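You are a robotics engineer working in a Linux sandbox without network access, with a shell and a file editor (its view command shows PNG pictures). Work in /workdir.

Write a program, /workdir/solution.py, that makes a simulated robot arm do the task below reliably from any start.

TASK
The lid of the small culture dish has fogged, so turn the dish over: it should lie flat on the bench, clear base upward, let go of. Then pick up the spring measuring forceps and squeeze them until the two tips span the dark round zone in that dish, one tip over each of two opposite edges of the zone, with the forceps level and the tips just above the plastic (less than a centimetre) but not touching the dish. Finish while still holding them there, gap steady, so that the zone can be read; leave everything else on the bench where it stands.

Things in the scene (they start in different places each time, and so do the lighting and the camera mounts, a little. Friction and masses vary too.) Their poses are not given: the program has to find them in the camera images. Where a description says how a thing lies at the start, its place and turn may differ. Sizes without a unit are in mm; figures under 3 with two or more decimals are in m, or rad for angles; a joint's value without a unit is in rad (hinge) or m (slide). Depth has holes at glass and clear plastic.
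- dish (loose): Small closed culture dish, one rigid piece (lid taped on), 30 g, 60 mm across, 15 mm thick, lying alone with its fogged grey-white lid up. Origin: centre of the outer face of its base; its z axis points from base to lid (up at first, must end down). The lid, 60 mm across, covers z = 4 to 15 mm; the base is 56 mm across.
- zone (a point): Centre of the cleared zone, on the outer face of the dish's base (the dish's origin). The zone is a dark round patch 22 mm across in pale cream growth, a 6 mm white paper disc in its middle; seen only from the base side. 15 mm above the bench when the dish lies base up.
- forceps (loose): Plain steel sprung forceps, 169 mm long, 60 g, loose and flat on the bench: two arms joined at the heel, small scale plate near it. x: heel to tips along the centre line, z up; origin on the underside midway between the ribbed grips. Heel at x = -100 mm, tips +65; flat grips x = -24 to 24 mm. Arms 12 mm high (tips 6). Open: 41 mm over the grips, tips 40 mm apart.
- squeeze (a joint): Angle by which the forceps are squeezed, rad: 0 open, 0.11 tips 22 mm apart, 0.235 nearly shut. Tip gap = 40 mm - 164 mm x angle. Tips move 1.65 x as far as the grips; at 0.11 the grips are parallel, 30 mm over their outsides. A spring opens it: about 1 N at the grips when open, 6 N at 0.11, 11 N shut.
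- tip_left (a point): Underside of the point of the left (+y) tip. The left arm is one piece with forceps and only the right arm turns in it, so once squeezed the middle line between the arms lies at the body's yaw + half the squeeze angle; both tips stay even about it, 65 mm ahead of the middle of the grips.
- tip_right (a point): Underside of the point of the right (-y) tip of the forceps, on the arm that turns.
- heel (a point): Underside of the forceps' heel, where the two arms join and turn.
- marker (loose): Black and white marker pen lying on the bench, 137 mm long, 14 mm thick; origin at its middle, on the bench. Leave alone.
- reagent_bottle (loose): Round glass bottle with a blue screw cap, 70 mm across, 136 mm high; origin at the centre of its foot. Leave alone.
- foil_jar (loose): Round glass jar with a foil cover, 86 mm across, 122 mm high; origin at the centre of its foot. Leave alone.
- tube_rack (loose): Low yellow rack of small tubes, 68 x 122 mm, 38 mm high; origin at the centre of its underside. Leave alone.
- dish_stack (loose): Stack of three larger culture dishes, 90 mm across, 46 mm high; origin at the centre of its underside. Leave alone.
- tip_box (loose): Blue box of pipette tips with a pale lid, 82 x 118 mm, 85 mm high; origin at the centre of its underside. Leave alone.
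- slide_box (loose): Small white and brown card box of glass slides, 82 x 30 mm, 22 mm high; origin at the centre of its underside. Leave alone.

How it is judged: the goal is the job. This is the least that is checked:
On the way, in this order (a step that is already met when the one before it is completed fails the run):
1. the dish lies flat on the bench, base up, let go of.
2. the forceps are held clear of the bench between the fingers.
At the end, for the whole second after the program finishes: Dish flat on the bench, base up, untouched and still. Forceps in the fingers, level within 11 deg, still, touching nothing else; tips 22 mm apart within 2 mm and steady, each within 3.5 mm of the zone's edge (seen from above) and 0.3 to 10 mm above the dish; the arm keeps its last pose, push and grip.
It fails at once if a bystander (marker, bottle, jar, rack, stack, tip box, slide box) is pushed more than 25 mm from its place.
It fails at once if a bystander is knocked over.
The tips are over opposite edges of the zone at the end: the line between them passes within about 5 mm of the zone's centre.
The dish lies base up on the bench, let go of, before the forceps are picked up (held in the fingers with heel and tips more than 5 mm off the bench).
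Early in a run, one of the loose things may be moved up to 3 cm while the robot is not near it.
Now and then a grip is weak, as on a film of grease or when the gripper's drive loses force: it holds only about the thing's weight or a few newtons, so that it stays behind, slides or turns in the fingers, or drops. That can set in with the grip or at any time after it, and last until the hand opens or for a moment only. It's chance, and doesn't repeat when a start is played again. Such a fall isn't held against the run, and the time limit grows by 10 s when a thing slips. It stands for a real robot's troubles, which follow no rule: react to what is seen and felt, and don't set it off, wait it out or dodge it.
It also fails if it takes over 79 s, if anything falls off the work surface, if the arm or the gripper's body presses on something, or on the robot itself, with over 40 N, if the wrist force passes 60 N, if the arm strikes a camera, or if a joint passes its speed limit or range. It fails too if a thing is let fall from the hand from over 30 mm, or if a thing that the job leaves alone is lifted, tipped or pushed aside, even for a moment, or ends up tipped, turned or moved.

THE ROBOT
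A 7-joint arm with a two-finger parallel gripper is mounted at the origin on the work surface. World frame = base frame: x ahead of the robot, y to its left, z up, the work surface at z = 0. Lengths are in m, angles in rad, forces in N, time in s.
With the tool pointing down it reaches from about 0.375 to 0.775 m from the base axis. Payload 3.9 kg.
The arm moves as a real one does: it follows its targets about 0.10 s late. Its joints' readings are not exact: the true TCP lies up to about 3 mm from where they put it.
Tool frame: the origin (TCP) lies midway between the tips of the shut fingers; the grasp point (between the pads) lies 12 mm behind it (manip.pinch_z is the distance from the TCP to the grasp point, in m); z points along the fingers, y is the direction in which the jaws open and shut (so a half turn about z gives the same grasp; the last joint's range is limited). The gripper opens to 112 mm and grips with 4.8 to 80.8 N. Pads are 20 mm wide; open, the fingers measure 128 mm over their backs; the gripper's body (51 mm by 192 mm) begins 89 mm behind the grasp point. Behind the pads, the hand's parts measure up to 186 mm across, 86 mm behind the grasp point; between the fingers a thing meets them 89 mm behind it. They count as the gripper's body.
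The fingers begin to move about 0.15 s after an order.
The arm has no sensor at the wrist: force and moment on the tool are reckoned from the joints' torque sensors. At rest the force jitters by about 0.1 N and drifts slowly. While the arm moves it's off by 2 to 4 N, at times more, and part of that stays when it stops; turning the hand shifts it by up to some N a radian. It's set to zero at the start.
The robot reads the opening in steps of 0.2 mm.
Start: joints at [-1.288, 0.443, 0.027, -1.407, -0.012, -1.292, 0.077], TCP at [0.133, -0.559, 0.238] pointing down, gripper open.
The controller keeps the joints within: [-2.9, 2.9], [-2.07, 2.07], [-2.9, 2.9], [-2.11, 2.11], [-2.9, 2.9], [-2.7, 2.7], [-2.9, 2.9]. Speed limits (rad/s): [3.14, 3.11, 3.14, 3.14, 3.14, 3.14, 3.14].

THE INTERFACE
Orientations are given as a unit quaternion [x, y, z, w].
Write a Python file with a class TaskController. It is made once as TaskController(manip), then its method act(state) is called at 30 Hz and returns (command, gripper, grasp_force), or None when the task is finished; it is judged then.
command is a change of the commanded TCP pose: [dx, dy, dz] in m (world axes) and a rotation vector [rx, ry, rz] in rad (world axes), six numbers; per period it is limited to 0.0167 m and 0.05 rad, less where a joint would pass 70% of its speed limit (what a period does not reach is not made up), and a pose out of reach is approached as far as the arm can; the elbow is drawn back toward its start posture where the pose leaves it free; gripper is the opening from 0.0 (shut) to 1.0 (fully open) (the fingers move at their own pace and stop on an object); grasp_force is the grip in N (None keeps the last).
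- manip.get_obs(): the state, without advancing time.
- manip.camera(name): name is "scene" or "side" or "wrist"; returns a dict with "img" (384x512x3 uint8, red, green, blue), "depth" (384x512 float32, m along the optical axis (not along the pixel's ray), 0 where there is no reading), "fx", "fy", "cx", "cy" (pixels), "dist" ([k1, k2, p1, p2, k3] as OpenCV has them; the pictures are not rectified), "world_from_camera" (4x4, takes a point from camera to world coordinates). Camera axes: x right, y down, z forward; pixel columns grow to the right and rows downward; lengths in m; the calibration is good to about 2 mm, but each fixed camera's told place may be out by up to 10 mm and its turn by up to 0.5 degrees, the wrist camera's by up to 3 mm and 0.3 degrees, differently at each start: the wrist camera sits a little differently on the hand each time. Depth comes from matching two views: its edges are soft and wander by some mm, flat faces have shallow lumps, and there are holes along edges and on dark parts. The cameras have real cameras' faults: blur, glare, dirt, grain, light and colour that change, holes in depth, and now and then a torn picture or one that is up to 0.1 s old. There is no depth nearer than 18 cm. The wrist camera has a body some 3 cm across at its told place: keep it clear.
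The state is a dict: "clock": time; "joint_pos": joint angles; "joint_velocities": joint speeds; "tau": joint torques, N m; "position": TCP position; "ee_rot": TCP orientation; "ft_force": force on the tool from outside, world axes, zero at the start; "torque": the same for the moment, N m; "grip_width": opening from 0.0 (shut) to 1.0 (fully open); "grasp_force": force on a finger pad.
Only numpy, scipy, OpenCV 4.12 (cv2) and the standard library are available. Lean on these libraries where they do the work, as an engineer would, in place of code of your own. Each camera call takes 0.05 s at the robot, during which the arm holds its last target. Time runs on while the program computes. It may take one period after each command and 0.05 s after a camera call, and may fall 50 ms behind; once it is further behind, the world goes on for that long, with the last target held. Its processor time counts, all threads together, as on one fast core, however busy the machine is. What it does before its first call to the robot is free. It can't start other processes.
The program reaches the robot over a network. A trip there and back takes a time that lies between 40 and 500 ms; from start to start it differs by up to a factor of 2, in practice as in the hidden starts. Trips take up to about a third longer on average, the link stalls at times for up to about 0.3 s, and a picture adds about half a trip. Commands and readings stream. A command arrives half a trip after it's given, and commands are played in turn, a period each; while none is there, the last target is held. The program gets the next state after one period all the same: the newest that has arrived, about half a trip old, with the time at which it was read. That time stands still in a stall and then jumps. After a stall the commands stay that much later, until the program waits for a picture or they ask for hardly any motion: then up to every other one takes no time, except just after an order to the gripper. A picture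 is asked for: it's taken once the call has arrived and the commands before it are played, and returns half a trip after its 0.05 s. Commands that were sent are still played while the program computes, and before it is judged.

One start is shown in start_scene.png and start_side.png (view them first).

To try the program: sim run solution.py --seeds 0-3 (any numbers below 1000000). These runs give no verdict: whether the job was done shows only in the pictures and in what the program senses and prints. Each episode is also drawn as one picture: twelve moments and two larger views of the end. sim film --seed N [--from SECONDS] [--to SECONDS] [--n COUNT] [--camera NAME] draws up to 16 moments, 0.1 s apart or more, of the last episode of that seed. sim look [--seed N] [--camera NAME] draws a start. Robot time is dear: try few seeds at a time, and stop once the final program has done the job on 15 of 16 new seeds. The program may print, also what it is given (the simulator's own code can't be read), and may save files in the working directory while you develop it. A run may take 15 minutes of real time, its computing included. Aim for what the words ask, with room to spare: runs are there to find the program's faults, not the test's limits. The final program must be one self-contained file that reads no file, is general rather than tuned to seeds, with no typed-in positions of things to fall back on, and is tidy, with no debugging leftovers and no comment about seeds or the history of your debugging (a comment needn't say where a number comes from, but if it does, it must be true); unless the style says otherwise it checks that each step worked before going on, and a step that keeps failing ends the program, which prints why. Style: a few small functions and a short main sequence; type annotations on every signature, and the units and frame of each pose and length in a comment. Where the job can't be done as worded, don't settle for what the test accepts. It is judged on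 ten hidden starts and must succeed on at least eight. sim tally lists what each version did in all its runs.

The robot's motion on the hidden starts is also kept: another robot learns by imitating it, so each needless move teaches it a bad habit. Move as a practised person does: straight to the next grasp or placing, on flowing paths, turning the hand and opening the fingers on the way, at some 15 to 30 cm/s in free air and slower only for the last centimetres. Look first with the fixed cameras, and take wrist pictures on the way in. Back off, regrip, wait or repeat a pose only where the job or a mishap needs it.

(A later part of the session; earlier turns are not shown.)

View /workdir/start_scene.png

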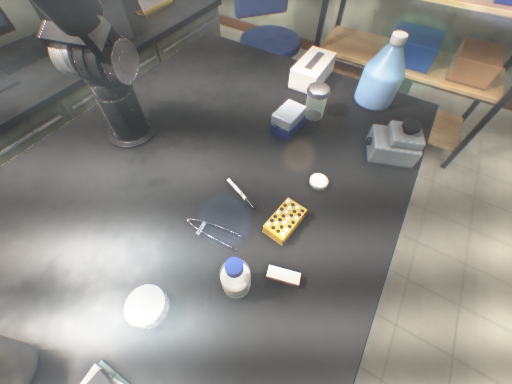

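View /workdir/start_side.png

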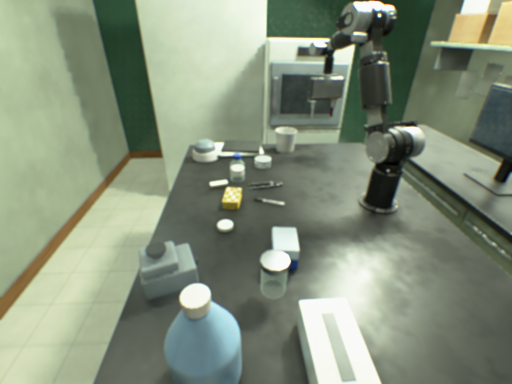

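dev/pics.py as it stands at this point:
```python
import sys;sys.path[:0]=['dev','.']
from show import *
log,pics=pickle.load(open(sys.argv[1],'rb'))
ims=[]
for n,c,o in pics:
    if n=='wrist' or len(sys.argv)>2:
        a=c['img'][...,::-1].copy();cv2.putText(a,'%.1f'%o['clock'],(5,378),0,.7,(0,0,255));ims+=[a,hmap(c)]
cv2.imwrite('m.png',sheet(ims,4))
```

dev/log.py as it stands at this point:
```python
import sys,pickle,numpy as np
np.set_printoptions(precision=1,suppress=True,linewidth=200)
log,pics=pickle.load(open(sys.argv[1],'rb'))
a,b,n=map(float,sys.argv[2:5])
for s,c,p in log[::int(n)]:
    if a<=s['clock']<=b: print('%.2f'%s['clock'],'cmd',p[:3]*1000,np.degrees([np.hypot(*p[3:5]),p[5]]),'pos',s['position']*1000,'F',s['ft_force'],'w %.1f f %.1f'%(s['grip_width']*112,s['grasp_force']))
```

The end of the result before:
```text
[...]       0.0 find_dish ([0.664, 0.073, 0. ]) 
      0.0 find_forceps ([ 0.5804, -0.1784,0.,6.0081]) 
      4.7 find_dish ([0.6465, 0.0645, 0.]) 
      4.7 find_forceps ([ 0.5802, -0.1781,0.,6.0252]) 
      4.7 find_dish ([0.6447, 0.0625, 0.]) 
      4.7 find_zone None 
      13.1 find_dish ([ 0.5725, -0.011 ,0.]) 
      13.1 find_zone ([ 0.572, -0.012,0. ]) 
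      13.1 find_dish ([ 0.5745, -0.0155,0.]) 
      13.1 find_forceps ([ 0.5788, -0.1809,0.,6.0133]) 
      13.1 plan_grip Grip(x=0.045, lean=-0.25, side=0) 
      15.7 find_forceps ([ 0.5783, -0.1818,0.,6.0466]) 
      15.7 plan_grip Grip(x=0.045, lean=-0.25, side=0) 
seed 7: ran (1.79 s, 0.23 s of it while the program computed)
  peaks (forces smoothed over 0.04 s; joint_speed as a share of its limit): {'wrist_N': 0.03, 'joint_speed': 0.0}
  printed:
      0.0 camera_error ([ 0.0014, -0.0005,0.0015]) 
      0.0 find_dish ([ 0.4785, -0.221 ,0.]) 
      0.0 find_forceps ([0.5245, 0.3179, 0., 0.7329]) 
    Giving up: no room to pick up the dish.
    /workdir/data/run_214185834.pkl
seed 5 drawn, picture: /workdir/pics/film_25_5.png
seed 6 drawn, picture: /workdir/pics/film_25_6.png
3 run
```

```bash
cd /workdir; sim film --seed 6 --from 15.5 --to 22.1 --n 16 --camera wrist;  sim film --seed 6 --from 15.5 --to 22.1 --n 16 --camera scene; python3 dev/pics.py data/run_214199702.pkl;  python3 dev/log.py data/run_214199702.pkl 3 30 4
```

View /workdir/pics/film_25_6.png

```text
picture: /workdir/pics/part_0_6.png
picture: /workdir/pics/part_1_6.png
3.08 cmd [475.4 -84.7 156.6] [ 55.4 -89. ] pos [ 469.9 -163.2  188.3] F [ 0.1  1.1 -2.8] w 82.0 f 0.0
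3.22 cmd [475.3 -57.6 132.8] [ 58.1 -89.6] pos [ 475.3 -125.3  176.8] F [ 2.9  0.3 -0.6] w 82.0 f 0.0
3.35 cmd [474.7 -42.9 101.2] [ 59.6 -89.9] pos [477.7 -91.  161.9] F [ 1.3  0.2 -0.3] w 82.0 f 0.0
3.48 cmd [474.4 -39.1  77.3] [ 60. -90.] pos [476.9 -62.2 141.3] F [ 0.6  0.7 -0.4] w 82.0 f 0.0
3.62 cmd [474.4 -38.8  71.7] [ 60. -90.] pos [476.  -43.4 111.3] F [ 0.3  1.  -2. ] w 82.0 f 0.0
3.68 cmd [474.4 -38.8  71.7] [ 60. -90.] pos [475.4 -39.1  95.7] F [ 1.2  2.  -1.3] w 82.0 f 0.0
3.88 cmd [474.4 -38.8  71.7] [ 60. -90.] pos [473.5 -39.   73.2] F [ 0.1  1.7 -1. ] w 82.0 f 0.0
4.48 cmd [475.5 -39.3  71.7] [ 59.8 -90.9] pos [474.5 -39.3  72.5] F [ 1.   1.3 -1.1] w 82.0 f 0.0
4.62 cmd [479.7 -41.1  71.6] [ 59.  -94.5] pos [474.9 -38.9  72. ] F [ 0.9 -0.2 -0.8] w 82.0 f 0.0
4.74 cmd [485.5 -43.6  71.6] [ 58.4 -99.6] pos [478.3 -36.1  71.1] F [-0.1  1.4 -2.3] w 82.0 f 0.0
4.88 cmd [491.4 -46.2  71.6] [  58.1 -104.7] pos [484.  -39.2  72.2] F [-1.3  2.4 -3.2] w 82.0 f 0.0
5.02 cmd [497.3 -48.9  71.5] [  58.3 -109.9] pos [490.3 -43.8  73.3] F [ 1.4  2.9 -2.3] w 82.0 f 0.0
5.15 cmd [503.1 -51.6  71.4] [  59.  -114.9] pos [496.2 -46.9  73.4] F [ 1.3  1.9 -1.2] w 82.0 f 0.0
5.28 cmd [507.6 -53.7  71.2] [  59.7 -118.8] pos [501.9 -49.4  73.3] F [ 1.4  1.2 -2.5] w 82.0 f 0.0
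5.41 cmd [508.9 -54.3  71.1] [  60. -120.] pos [507.5 -52.3  72.7] F [ 2.1  2.  -2.8] w 82.0 f 0.0
5.55 cmd [509.  -54.4  71.1] [  60. -120.] pos [510.4 -54.5  71.4] F [ 3.1  0.9 -2.8] w 82.0 f 0.0
6.05 cmd [508.7 -54.9  70.5] [  60. -120.] pos [509.  -54.6  71.6] F [ 3.7  1.3 -2.4] w 82.0 f 0.0
6.18 cmd [505.8 -60.   64.3] [  60. -120.] pos [509.  -54.8  71.6] F [ 3.6  0.9 -2.2] w 82.0 f 0.0
6.32 cmd [499.7 -70.9  51.2] [  60. -120.] pos [508.9 -54.9  69.8] F [ 3.2  1.8 -0.5] w 82.0 f 0.0
6.45 cmd [493.9 -81.3  38.1] [  60. -120.] pos [504.1 -62.6  58.4] F [ 3.9  2.6 -1.5] w 82.0 f 0.0
6.58 cmd [490.9 -86.6  28.7] [  60. -120.] pos [496.3 -75.1  44.4] F [ 2.8 -0.  -2. ] w 82.0 f 0.0
6.72 cmd [489.3 -89.4  21.2] [  60. -120.] pos [491.  -83.4  32.7] F [ 2.9  0.9 -1.8] w 82.0 f 0.0
6.84 cmd [487.9 -91.8  14.5] [  60. -120.] pos [489.6 -87.6  25.3] F [ 2.8  1.4 -2.7] w 82.0 f 0.0
6.97 cmd [487.2 -93.   11.4] [  60. -120.] pos [488.4 -90.4  18.2] F [ 2.5  2.2 -2.1] w 82.0 f 0.0
7.12 cmd [487.2 -93.1  11.1] [  60. -120.] pos [487.2 -92.7  12.8] F [ 2.5  0.7 -1.9] w 82.0 f 0.0
7.24 cmd [487.2 -93.1  11.1] [  60. -120.] pos [487.  -93.4  11.6] F [ 2.4  0.6 -1.9] w 82.0 f 0.0
7.38 cmd [487.2 -93.1  11.1] [  60. -120.] pos [487.2 -94.   11.9] F [ 2.4  0.5 -2.5] w 79.3 f 0.0
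7.51 cmd [487.2 -93.1  11.1] [  60. -120.] pos [487.3 -94.4  12.1] F [ 2.3  1.4 -2.6] w 65.5 f 0.0
7.65 cmd [487.2 -93.1  12.6] [  60.  -119.9] pos [487.4 -94.8  12.3] F [ 2.3  1.4 -3.4] w 59.6 f 6.0
7.78 cmd [486.3 -94.4  24.4] [  60. -117.] pos [487.5 -95.2  12.5] F [ 1.8  1.4 -3.3] w 59.6 f 6.0
7.90 cmd [484.  -98.   39.4] [  59.9 -108.7] pos [486.6 -95.5  13.2] F [ 2.4  1.3 -3.8] w 59.6 f 6.0
8.05 cmd [ 481.  -102.5   46.6] [ 59.9 -98.4] pos [483.9 -97.9  28.5] F [ 3.2  1.  -3.7] w 59.6 f 6.0
8.10 cmd [ 478.  -107.    50.6] [ 59.9 -88.1] pos [483.4 -99.   33.9] F [ 2.1  2.2 -4.3] w 59.6 f 6.0
8.31 cmd [ 475.  -111.4   53.4] [ 59.8 -77.8] pos [ 480.4 -103.4   43.7] F [ 2.6  2.  -4. ] w 59.6 f 6.0
8.45 cmd [ 471.9 -115.7   55.5] [ 59.8 -67.5] pos [ 478.4 -106.1   45.8] F [ 2.9  2.9 -4.2] w 59.6 f 6.0
8.58 cmd [ 468.7 -120.    57. ] [ 59.8 -57.2] pos [ 475.4 -110.2   49. ] F [ 2.4  2.4 -3.6] w 59.6 f 6.0
8.72 cmd [ 465.6 -124.3   58.2] [ 59.8 -46.9] pos [ 472.3 -114.7   51.5] F [ 2.6  2.2 -3.2] w 59.6 f 6.0
8.85 cmd [ 462.4 -128.5   59. ] [ 59.8 -36.6] pos [ 469.1 -119.    53.2] F [ 1.7  1.6 -2.7] w 59.6 f 6.0
8.98 cmd [ 459.1 -132.7   59.5] [ 59.8 -26.3] pos [ 465.8 -123.3   54.5] F [ 2.2  1.8 -1.8] w 59.6 f 6.0
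9.12 cmd [ 455.9 -136.7   59.8] [ 59.8 -15.9] pos [ 462.6 -127.5   55.4] F [ 1.9  3.9 -1.3] w 59.6 f 6.0
9.25 cmd [ 452.5 -140.8   59.7] [59.8 -5.6] pos [ 459.3 -131.6   56. ] F [ 1.9  2.2 -0.6] w 59.6 f 6.0
9.28 cmd [ 449.2 -144.8   59.3] [59.8  4.7] pos [ 458.5 -132.7   56.2] F [ 1.4  1.7 -1.1] w 59.6 f 6.0
9.52 cmd [ 445.8 -148.7   58.6] [59.8 15. ] pos [ 452.5 -139.8   56.6] F [ 1.8  0.9 -1. ] w 59.6 f 6.0
9.65 cmd [ 442.4 -152.6   57.4] [59.9 25.3] pos [ 448.9 -143.9   56.7] F [ 2.8  2.3 -0.7] w 59.6 f 6.0
9.78 cmd [ 439.  -156.4   55.4] [59.9 35.6] pos [ 445.2 -148.    56.6] F [ 3.2  1.4 -0.6] w 59.6 f 6.0
9.92 cmd [ 435.5 -160.2   52. ] [59.9 45.9] pos [ 441.4 -152.1   56.3] F [ 3.8  0.9 -0.7] w 59.6 f 6.0
10.05 cmd [ 432.5 -163.3   43. ] [60.  55.2] pos [ 437.6 -156.1   55.2] F [2.5 1.2 0.1] w 59.6 f 6.0
10.18 cmd [ 432.4 -162.4   30.9] [60.  59.6] pos [ 434.2 -159.9   52.6] F [2.  0.7 1. ] w 59.6 f 6.0
10.32 cmd [ 435.  -157.8   23.9] [60. 60.] pos [ 432.1 -163.4   48.8] F [2.9 0.2 0.8] w 59.6 f 6.0
10.45 cmd [ 438.3 -152.1   19.6] [60. 60.] pos [ 431.2 -164.3   39.1] F [2.  1.2 1. ] w 59.6 f 6.0
10.57 cmd [ 441.9 -145.9   16.1] [60. 60.] pos [ 431.5 -162.9   28.8] F [ 2.8 -2.2 -0.3] w 59.6 f 6.0
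10.72 cmd [ 445.5 -139.6   13.2] [60. 60.] pos [ 435.9 -156.8   22.6] F [ 2.4 -2.7  0.2] w 59.6 f 6.0
10.85 cmd [ 448.1 -135.2   11.5] [60. 60.] pos [ 440.1 -149.7   18.7] F [ 0.7 -1.7  2.7] w 59.6 f 6.0
10.98 cmd [ 448.7 -134.1   11.1] [60. 60.] pos [ 444.1 -142.9   15.2] F [ 1.  -1.3  1.4] w 59.6 f 6.0
11.11 cmd [ 448.7 -134.1   11.1] [60. 60.] pos [ 447.3 -137.1   12.6] F [ 2.2 -1.1  0.5] w 59.6 f 6.0
11.25 cmd [ 448.7 -134.1   11.1] [60. 60.] pos [ 448.4 -134.6   12.1] F [ 2.3 -2.3  1. ] w 59.6 f 6.0
11.38 cmd [ 448.7 -134.1   11.1] [60. 60.] pos [ 448.5 -134.6   12. ] F [ 2.  -1.7  0.3] w 59.6 f 6.0
11.52 cmd [ 448.7 -134.1   11.2] [60. 60.] pos [ 448.8 -134.5   11.8] F [ 2.1 -1.4 -0. ] w 70.1 f 0.0
11.65 cmd [ 448.7 -134.1   14.8] [60. 60.] pos [ 448.7 -134.5   11.8] F [ 2.2 -1.2  0.1] w 81.0 f 0.0
11.77 cmd [ 448.8 -134.    30.8] [59.5 59.5] pos [ 448.7 -134.5   11.8] F [ 1.9 -1.2  0.1] w 81.8 f 0.0
11.92 cmd [ 449.1 -133.3   51.2] [56.4 56.9] pos [ 448.4 -134.5   12.8] F [ 2.4 -0.8 -0.8] w 82.0 f 0.0
12.05 cmd [ 449.8 -132.2   61.6] [51.2 52.5] pos [ 447.9 -134.3   18.8] F [ 1.6 -0.3 -3.8] w 82.0 f 0.0
12.18 cmd [ 450.5 -131.1   66.3] [45.8 47.8] pos [ 449.6 -133.4   39.3] F [ 2.2 -0.2 -1.4] w 82.0 f 0.0
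12.32 cmd [ 451.2 -129.9   69.6] [40.3 43.1] pos [ 451.3 -131.6   55.7] F [ 0.6 -0.9 -1.5] w 82.0 f 0.0
12.45 cmd [ 451.9 -128.7   72. ] [34.9 38.4] pos [ 453.1 -128.1   63.4] F [ 2.2 -1.2 -1.9] w 82.0 f 0.0
12.58 cmd [ 452.6 -127.5   74. ] [29.4 33.7] pos [ 453.9 -126.6   67.4] F [ 1.3 -1.8  0.4] w 82.0 f 0.0
12.72 cmd [ 453.2 -126.4   75.6] [24.  29.1] pos [ 454.5 -125.5   70.3] F [ 1.1 -0.8 -0.3] w 82.0 f 0.0
12.85 cmd [ 453.9 -125.2   76.9] [18.6 24.4] pos [ 455.3 -124.3   72.5] F [ 1.3 -1.4 -1.2] w 82.0 f 0.0
12.97 cmd [ 454.6 -124.    78.1] [13.1 19.7] pos [ 456.  -123.2   74.3] F [ 0.8 -1.5 -0.6] w 82.0 f 0.0
13.12 cmd [ 455.3 -122.8   79. ] [ 7.7 15. ] pos [ 456.7 -121.9   76. ] F [ 0.1 -2.7 -2.1] w 82.0 f 0.0
13.25 cmd [ 455.9 -121.7   79.7] [ 2.7 10.7] pos [ 457.1 -121.7   77.6] F [ 0.5 -1.9 -1.2] w 82.0 f 0.0
13.38 cmd [ 456.2 -121.2   80. ] [0.3 8.7] pos [ 456.8 -123.2   79.2] F [-0.3 -1.6 -1.1] w 82.0 f 0.0
13.51 cmd [ 456.2 -121.1   80. ] [0.  8.4] pos [ 457.3 -122.3   80. ] F [-0.7 -1.9 -1.5] w 82.0 f 0.0
13.64 cmd [ 456.2 -121.1   80. ] [0.  8.4] pos [ 457.7 -122.7   80.8] F [ 0.  -2.5 -0.5] w 82.0 f 0.0
13.78 cmd [ 456.2 -121.1   80. ] [0.  8.4] pos [ 457.4 -122.4   80.6] F [ 0.8 -1.8 -1. ] w 82.0 f 0.0
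14.45 cmd [ 460.1 -115.6   80. ] [0.2 7.2] pos [ 456.3 -121.5   80.7] F [ 0.  -2.2 -0.4] w 82.0 f 0.0
14.58 cmd [474.5 -93.5  79.9] [0.9 2.6] pos [ 456.5 -120.7   80.6] F [-0.6 -3.3 -1. ] w 79.3 f 0.0
14.72 cmd [492.9 -61.7  79.7] [ 1.8 -3.8] pos [ 464.9 -105.6   82.3] F [-1.5 -3.4  0.9] w 64.6 f 0.0
14.86 cmd [509.  -28.   79.5] [  2.8 -10.1] pos [482.1 -78.6  82.9] F [-0.1 -3.1  0.3] w 62.1 f 0.0
14.98 cmd [522.5   6.7  79.2] [  3.7 -16.3] pos [498.4 -47.2  82.5] F [-0.5 -3.1 -0.1] w 62.1 f 0.0
15.12 cmd [533.4  42.4  78.7] [  4.6 -22.4] pos [514.3 -10.7  82.1] F [-1.  -3.7  0.1] w 62.1 f 0.0
15.25 cmd [541.7  78.7  78.1] [  5.5 -28.3] pos [526.   21.9  81.8] F [-0.4 -1.8  0.8] w 62.1 f 0.0
15.39 cmd [547.2 113.5  76.6] [  6.3 -33.8] pos [536.6  59.1  81.4] F [-0.4 -0.2 -0.9] w 62.1 f 0.0
15.53 cmd [549.6 133.1  74.7] [  6.8 -36.8] pos [539.6  75.5  80.7] F [-0.7 -4.7 -0.1] w 62.1 f 0.0
15.66 cmd [549.9 136.   74.2] [  6.9 -37.3] pos [545.4 105.   80.3] F [ 0.3 -3.3  0.4] w 62.1 f 0.0
15.79 cmd [549.9 136.   74.2] [  6.9 -37.3] pos [547.3 130.3  77.5] F [-0.1 -0.2 -0.3] w 62.1 f 0.0
15.92 cmd [549.9 136.   74.2] [  6.9 -37.3] pos [547.7 136.3  76.4] F [-1.9 -1.6  0.4] w 62.1 f 0.0
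16.37 cmd [550.  135.9  72.3] [  6.9 -37.3] pos [549.1 136.2  75. ] F [ 0.  -1.7 -0.6] w 62.1 f 0.0
16.50 cmd [550.7 135.4  60.9] [  6.9 -37.3] pos [550.  135.8  74.5] F [ 0.2 -2.2  0.4] w 62.1 f 0.0
16.62 cmd [551.8 134.5  42.1] [  6.9 -37.3] pos [553.7 136.9  70.3] F [-1.  -0.   2.6] w 62.1 f 0.0
16.77 cmd [552.5 134.   26.7] [  6.9 -37.3] pos [553.9 135.7  52.4] F [-0.9 -2.9  2.7] w 62.1 f 0.0
16.90 cmd [552.7 133.9  17.2] [  6.9 -37.3] pos [552.8 133.9  32.8] F [-0.2 -0.2  1. ] w 62.1 f 0.0
17.03 cmd [552.7 133.9   9.5] [  6.9 -37.3] pos [552.6 133.3  21.1] F [-0.8 -1.7 -0. ] w 62.1 f 0.0
17.17 cmd [552.7 133.9   4.5] [  6.9 -37.3] pos [553.  133.4  13.7] F [0.3 0.  1.7] w 62.1 f 0.0
17.29 cmd [552.7 133.9   3.5] [  6.9 -37.3] pos [552.8 133.6   7.5] F [-0.7 -0.5  1.2] w 62.1 f 0.0
17.43 cmd [552.7 133.9   3.5] [  6.9 -37.3] pos [552.6 133.4   4.2] F [-0.8 -0.9  0.9] w 62.1 f 0.0
17.56 cmd [552.7 133.9   3.5] [  6.9 -37.3] pos [552.6 133.4   3.8] F [-0.6 -1.3  0.5] w 62.1 f 0.0
17.70 cmd [552.7 133.9   3.5] [  6.9 -37.3] pos [552.4 133.3   3.3] F [-0.7 -0.8  0.2] w 52.5 f 0.0
17.83 cmd [552.7 133.9   3.5] [  6.9 -37.3] pos [552.3 133.2   3. ] F [-0.7 -0.7  2.5] w 36.3 f 3.5
17.97 cmd [552.7 133.8   3.6] [  6.9 -37.3] pos [552.8 133.1   3. ] F [-1.2  0.2 10.9] w 30.2 f 7.6
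18.10 cmd [552.3 132.5   9.9] [  6.9 -37.7] pos [553.  133.2   2.8] F [-2.3 -0.5 12.3] w 29.8 f 7.4
18.23 cmd [548.9 119.8  29.9] [  6.8 -41.3] pos [552.8 133.1   3.2] F [ 0.1 -0.9 -1.5] w 29.8 f 6.9
18.37 cmd [540.   91.1  46.6] [  6.6 -49.5] pos [548.8 129.5  15. ] F [-0.9  1.5 -3.6] w 29.8 f 6.9
18.50 cmd [527.5  57.8  54. ] [  6.5 -59.5] pos [545.5 109.6  38. ] F [ 0.5  0.1 -0.4] w 29.8 f 6.9
18.63 cmd [512.9  25.8  57.2] [  6.4 -69.6] pos [535.6  76.7  50.8] F [ 0.1 -0.1 -1.1] w 29.8 f 6.9
18.76 cmd [496.4  -4.3  57.9] [  6.5 -79.7] pos [522.7  45.2  55.5] F [ 1.7 -0.2 -0.4] w 29.8 f 6.9
18.90 cmd [478.8 -31.7  53.9] [  6.7 -89.6] pos [506.2  11.9  57.5] F [0.9 0.2 0.5] w 29.8 f 6.9
19.03 cmd [466.7 -48.6  44.2] [  6.8 -96. ] pos [488.2 -17.2  56.5] F [ 1.8  2.  -0.3] w 29.8 f 6.9
19.15 cmd [464.1 -52.1  39.4] [  6.9 -97.3] pos [474.  -37.9  53.1] F [ 0.3  0.4 -0.1] w 29.8 f 6.9
19.29 cmd [464.1 -52.1  39.2] [  6.9 -97.3] pos [465.8 -49.8  45. ] F [ 1.9 -0.1 -1.3] w 29.8 f 6.9
19.57 cmd [464.  -52.1  38.9] [  6.9 -97.3] pos [464.3 -52.8  41. ] F [ 2.5 -0.6  1.2] w 29.8 f 6.9
19.71 cmd [463.  -52.2  35.6] [  6.9 -97.3] pos [464.3 -52.4  40.5] F [ 3.  -0.4  1.2] w 29.8 f 6.9
19.83 cmd [461.1 -52.2  29.4] [  6.9 -97.3] pos [463.9 -52.4  38.6] F [ 1.7 -0.6  1.1] w 29.8 f 6.9
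19.98 cmd [460.1 -52.3  26. ] [  6.9 -97.3] pos [461.9 -52.5  32.9] F [ 1.6 -0.   0.3] w 29.8 f 6.9
20.11 cmd [460.  -52.3  25.7] [  6.9 -97.3] pos [460.  -52.7  27.6] F [1.7 0.2 0.1] w 29.8 f 6.9
20.23 cmd [460.  -52.3  25.7] [  6.9 -97.3] pos [459.6 -52.8  26. ] F [1.5 0.4 0.8] w 29.8 f 6.9
```

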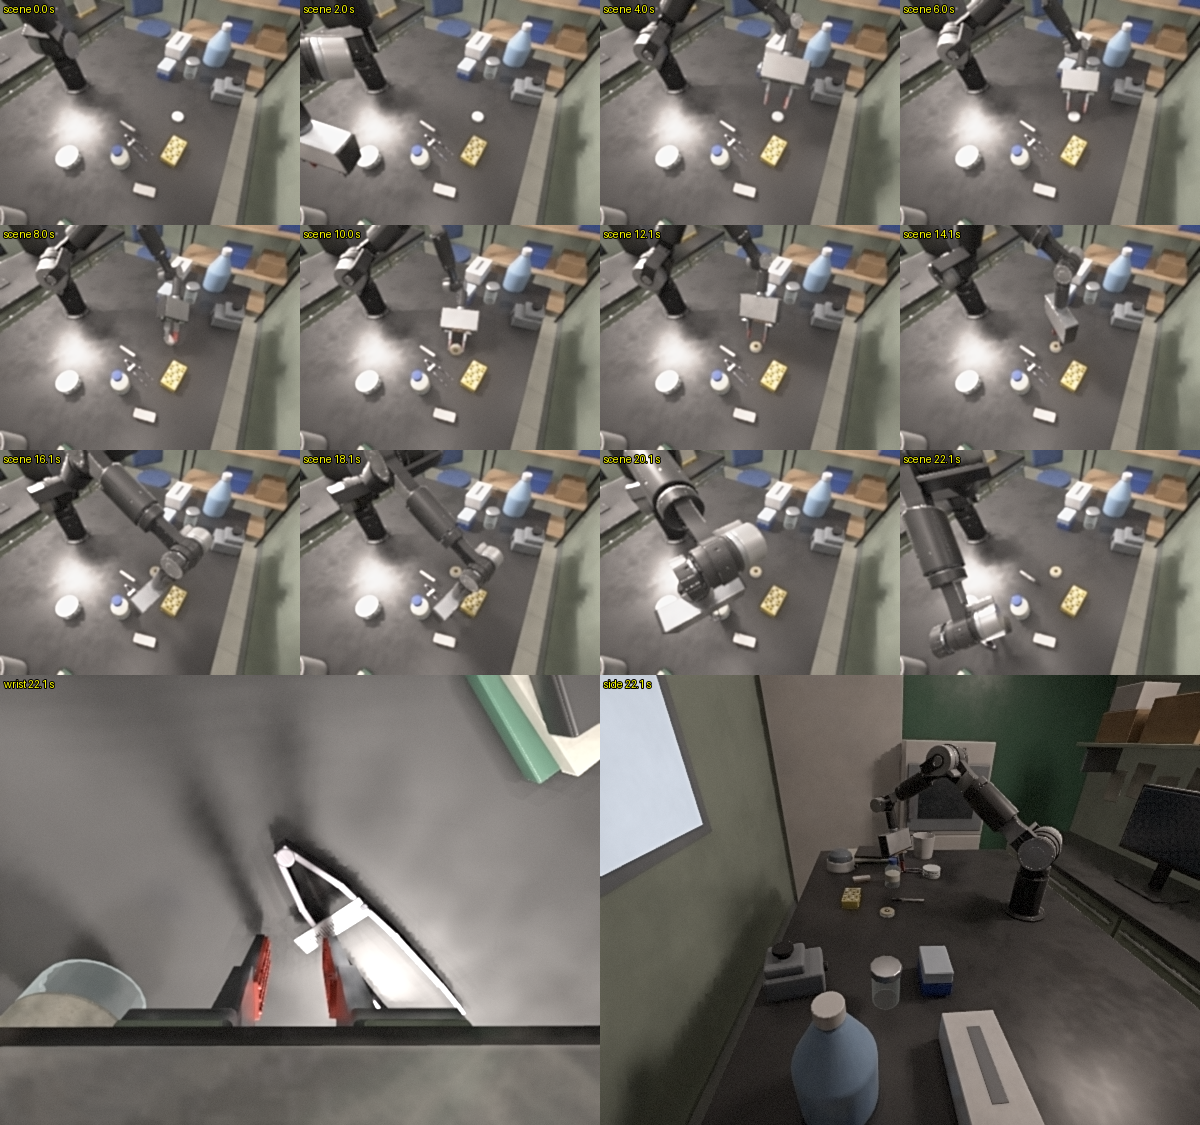

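View /workdir/pics/part_0_6.png

View /workdir/m.png

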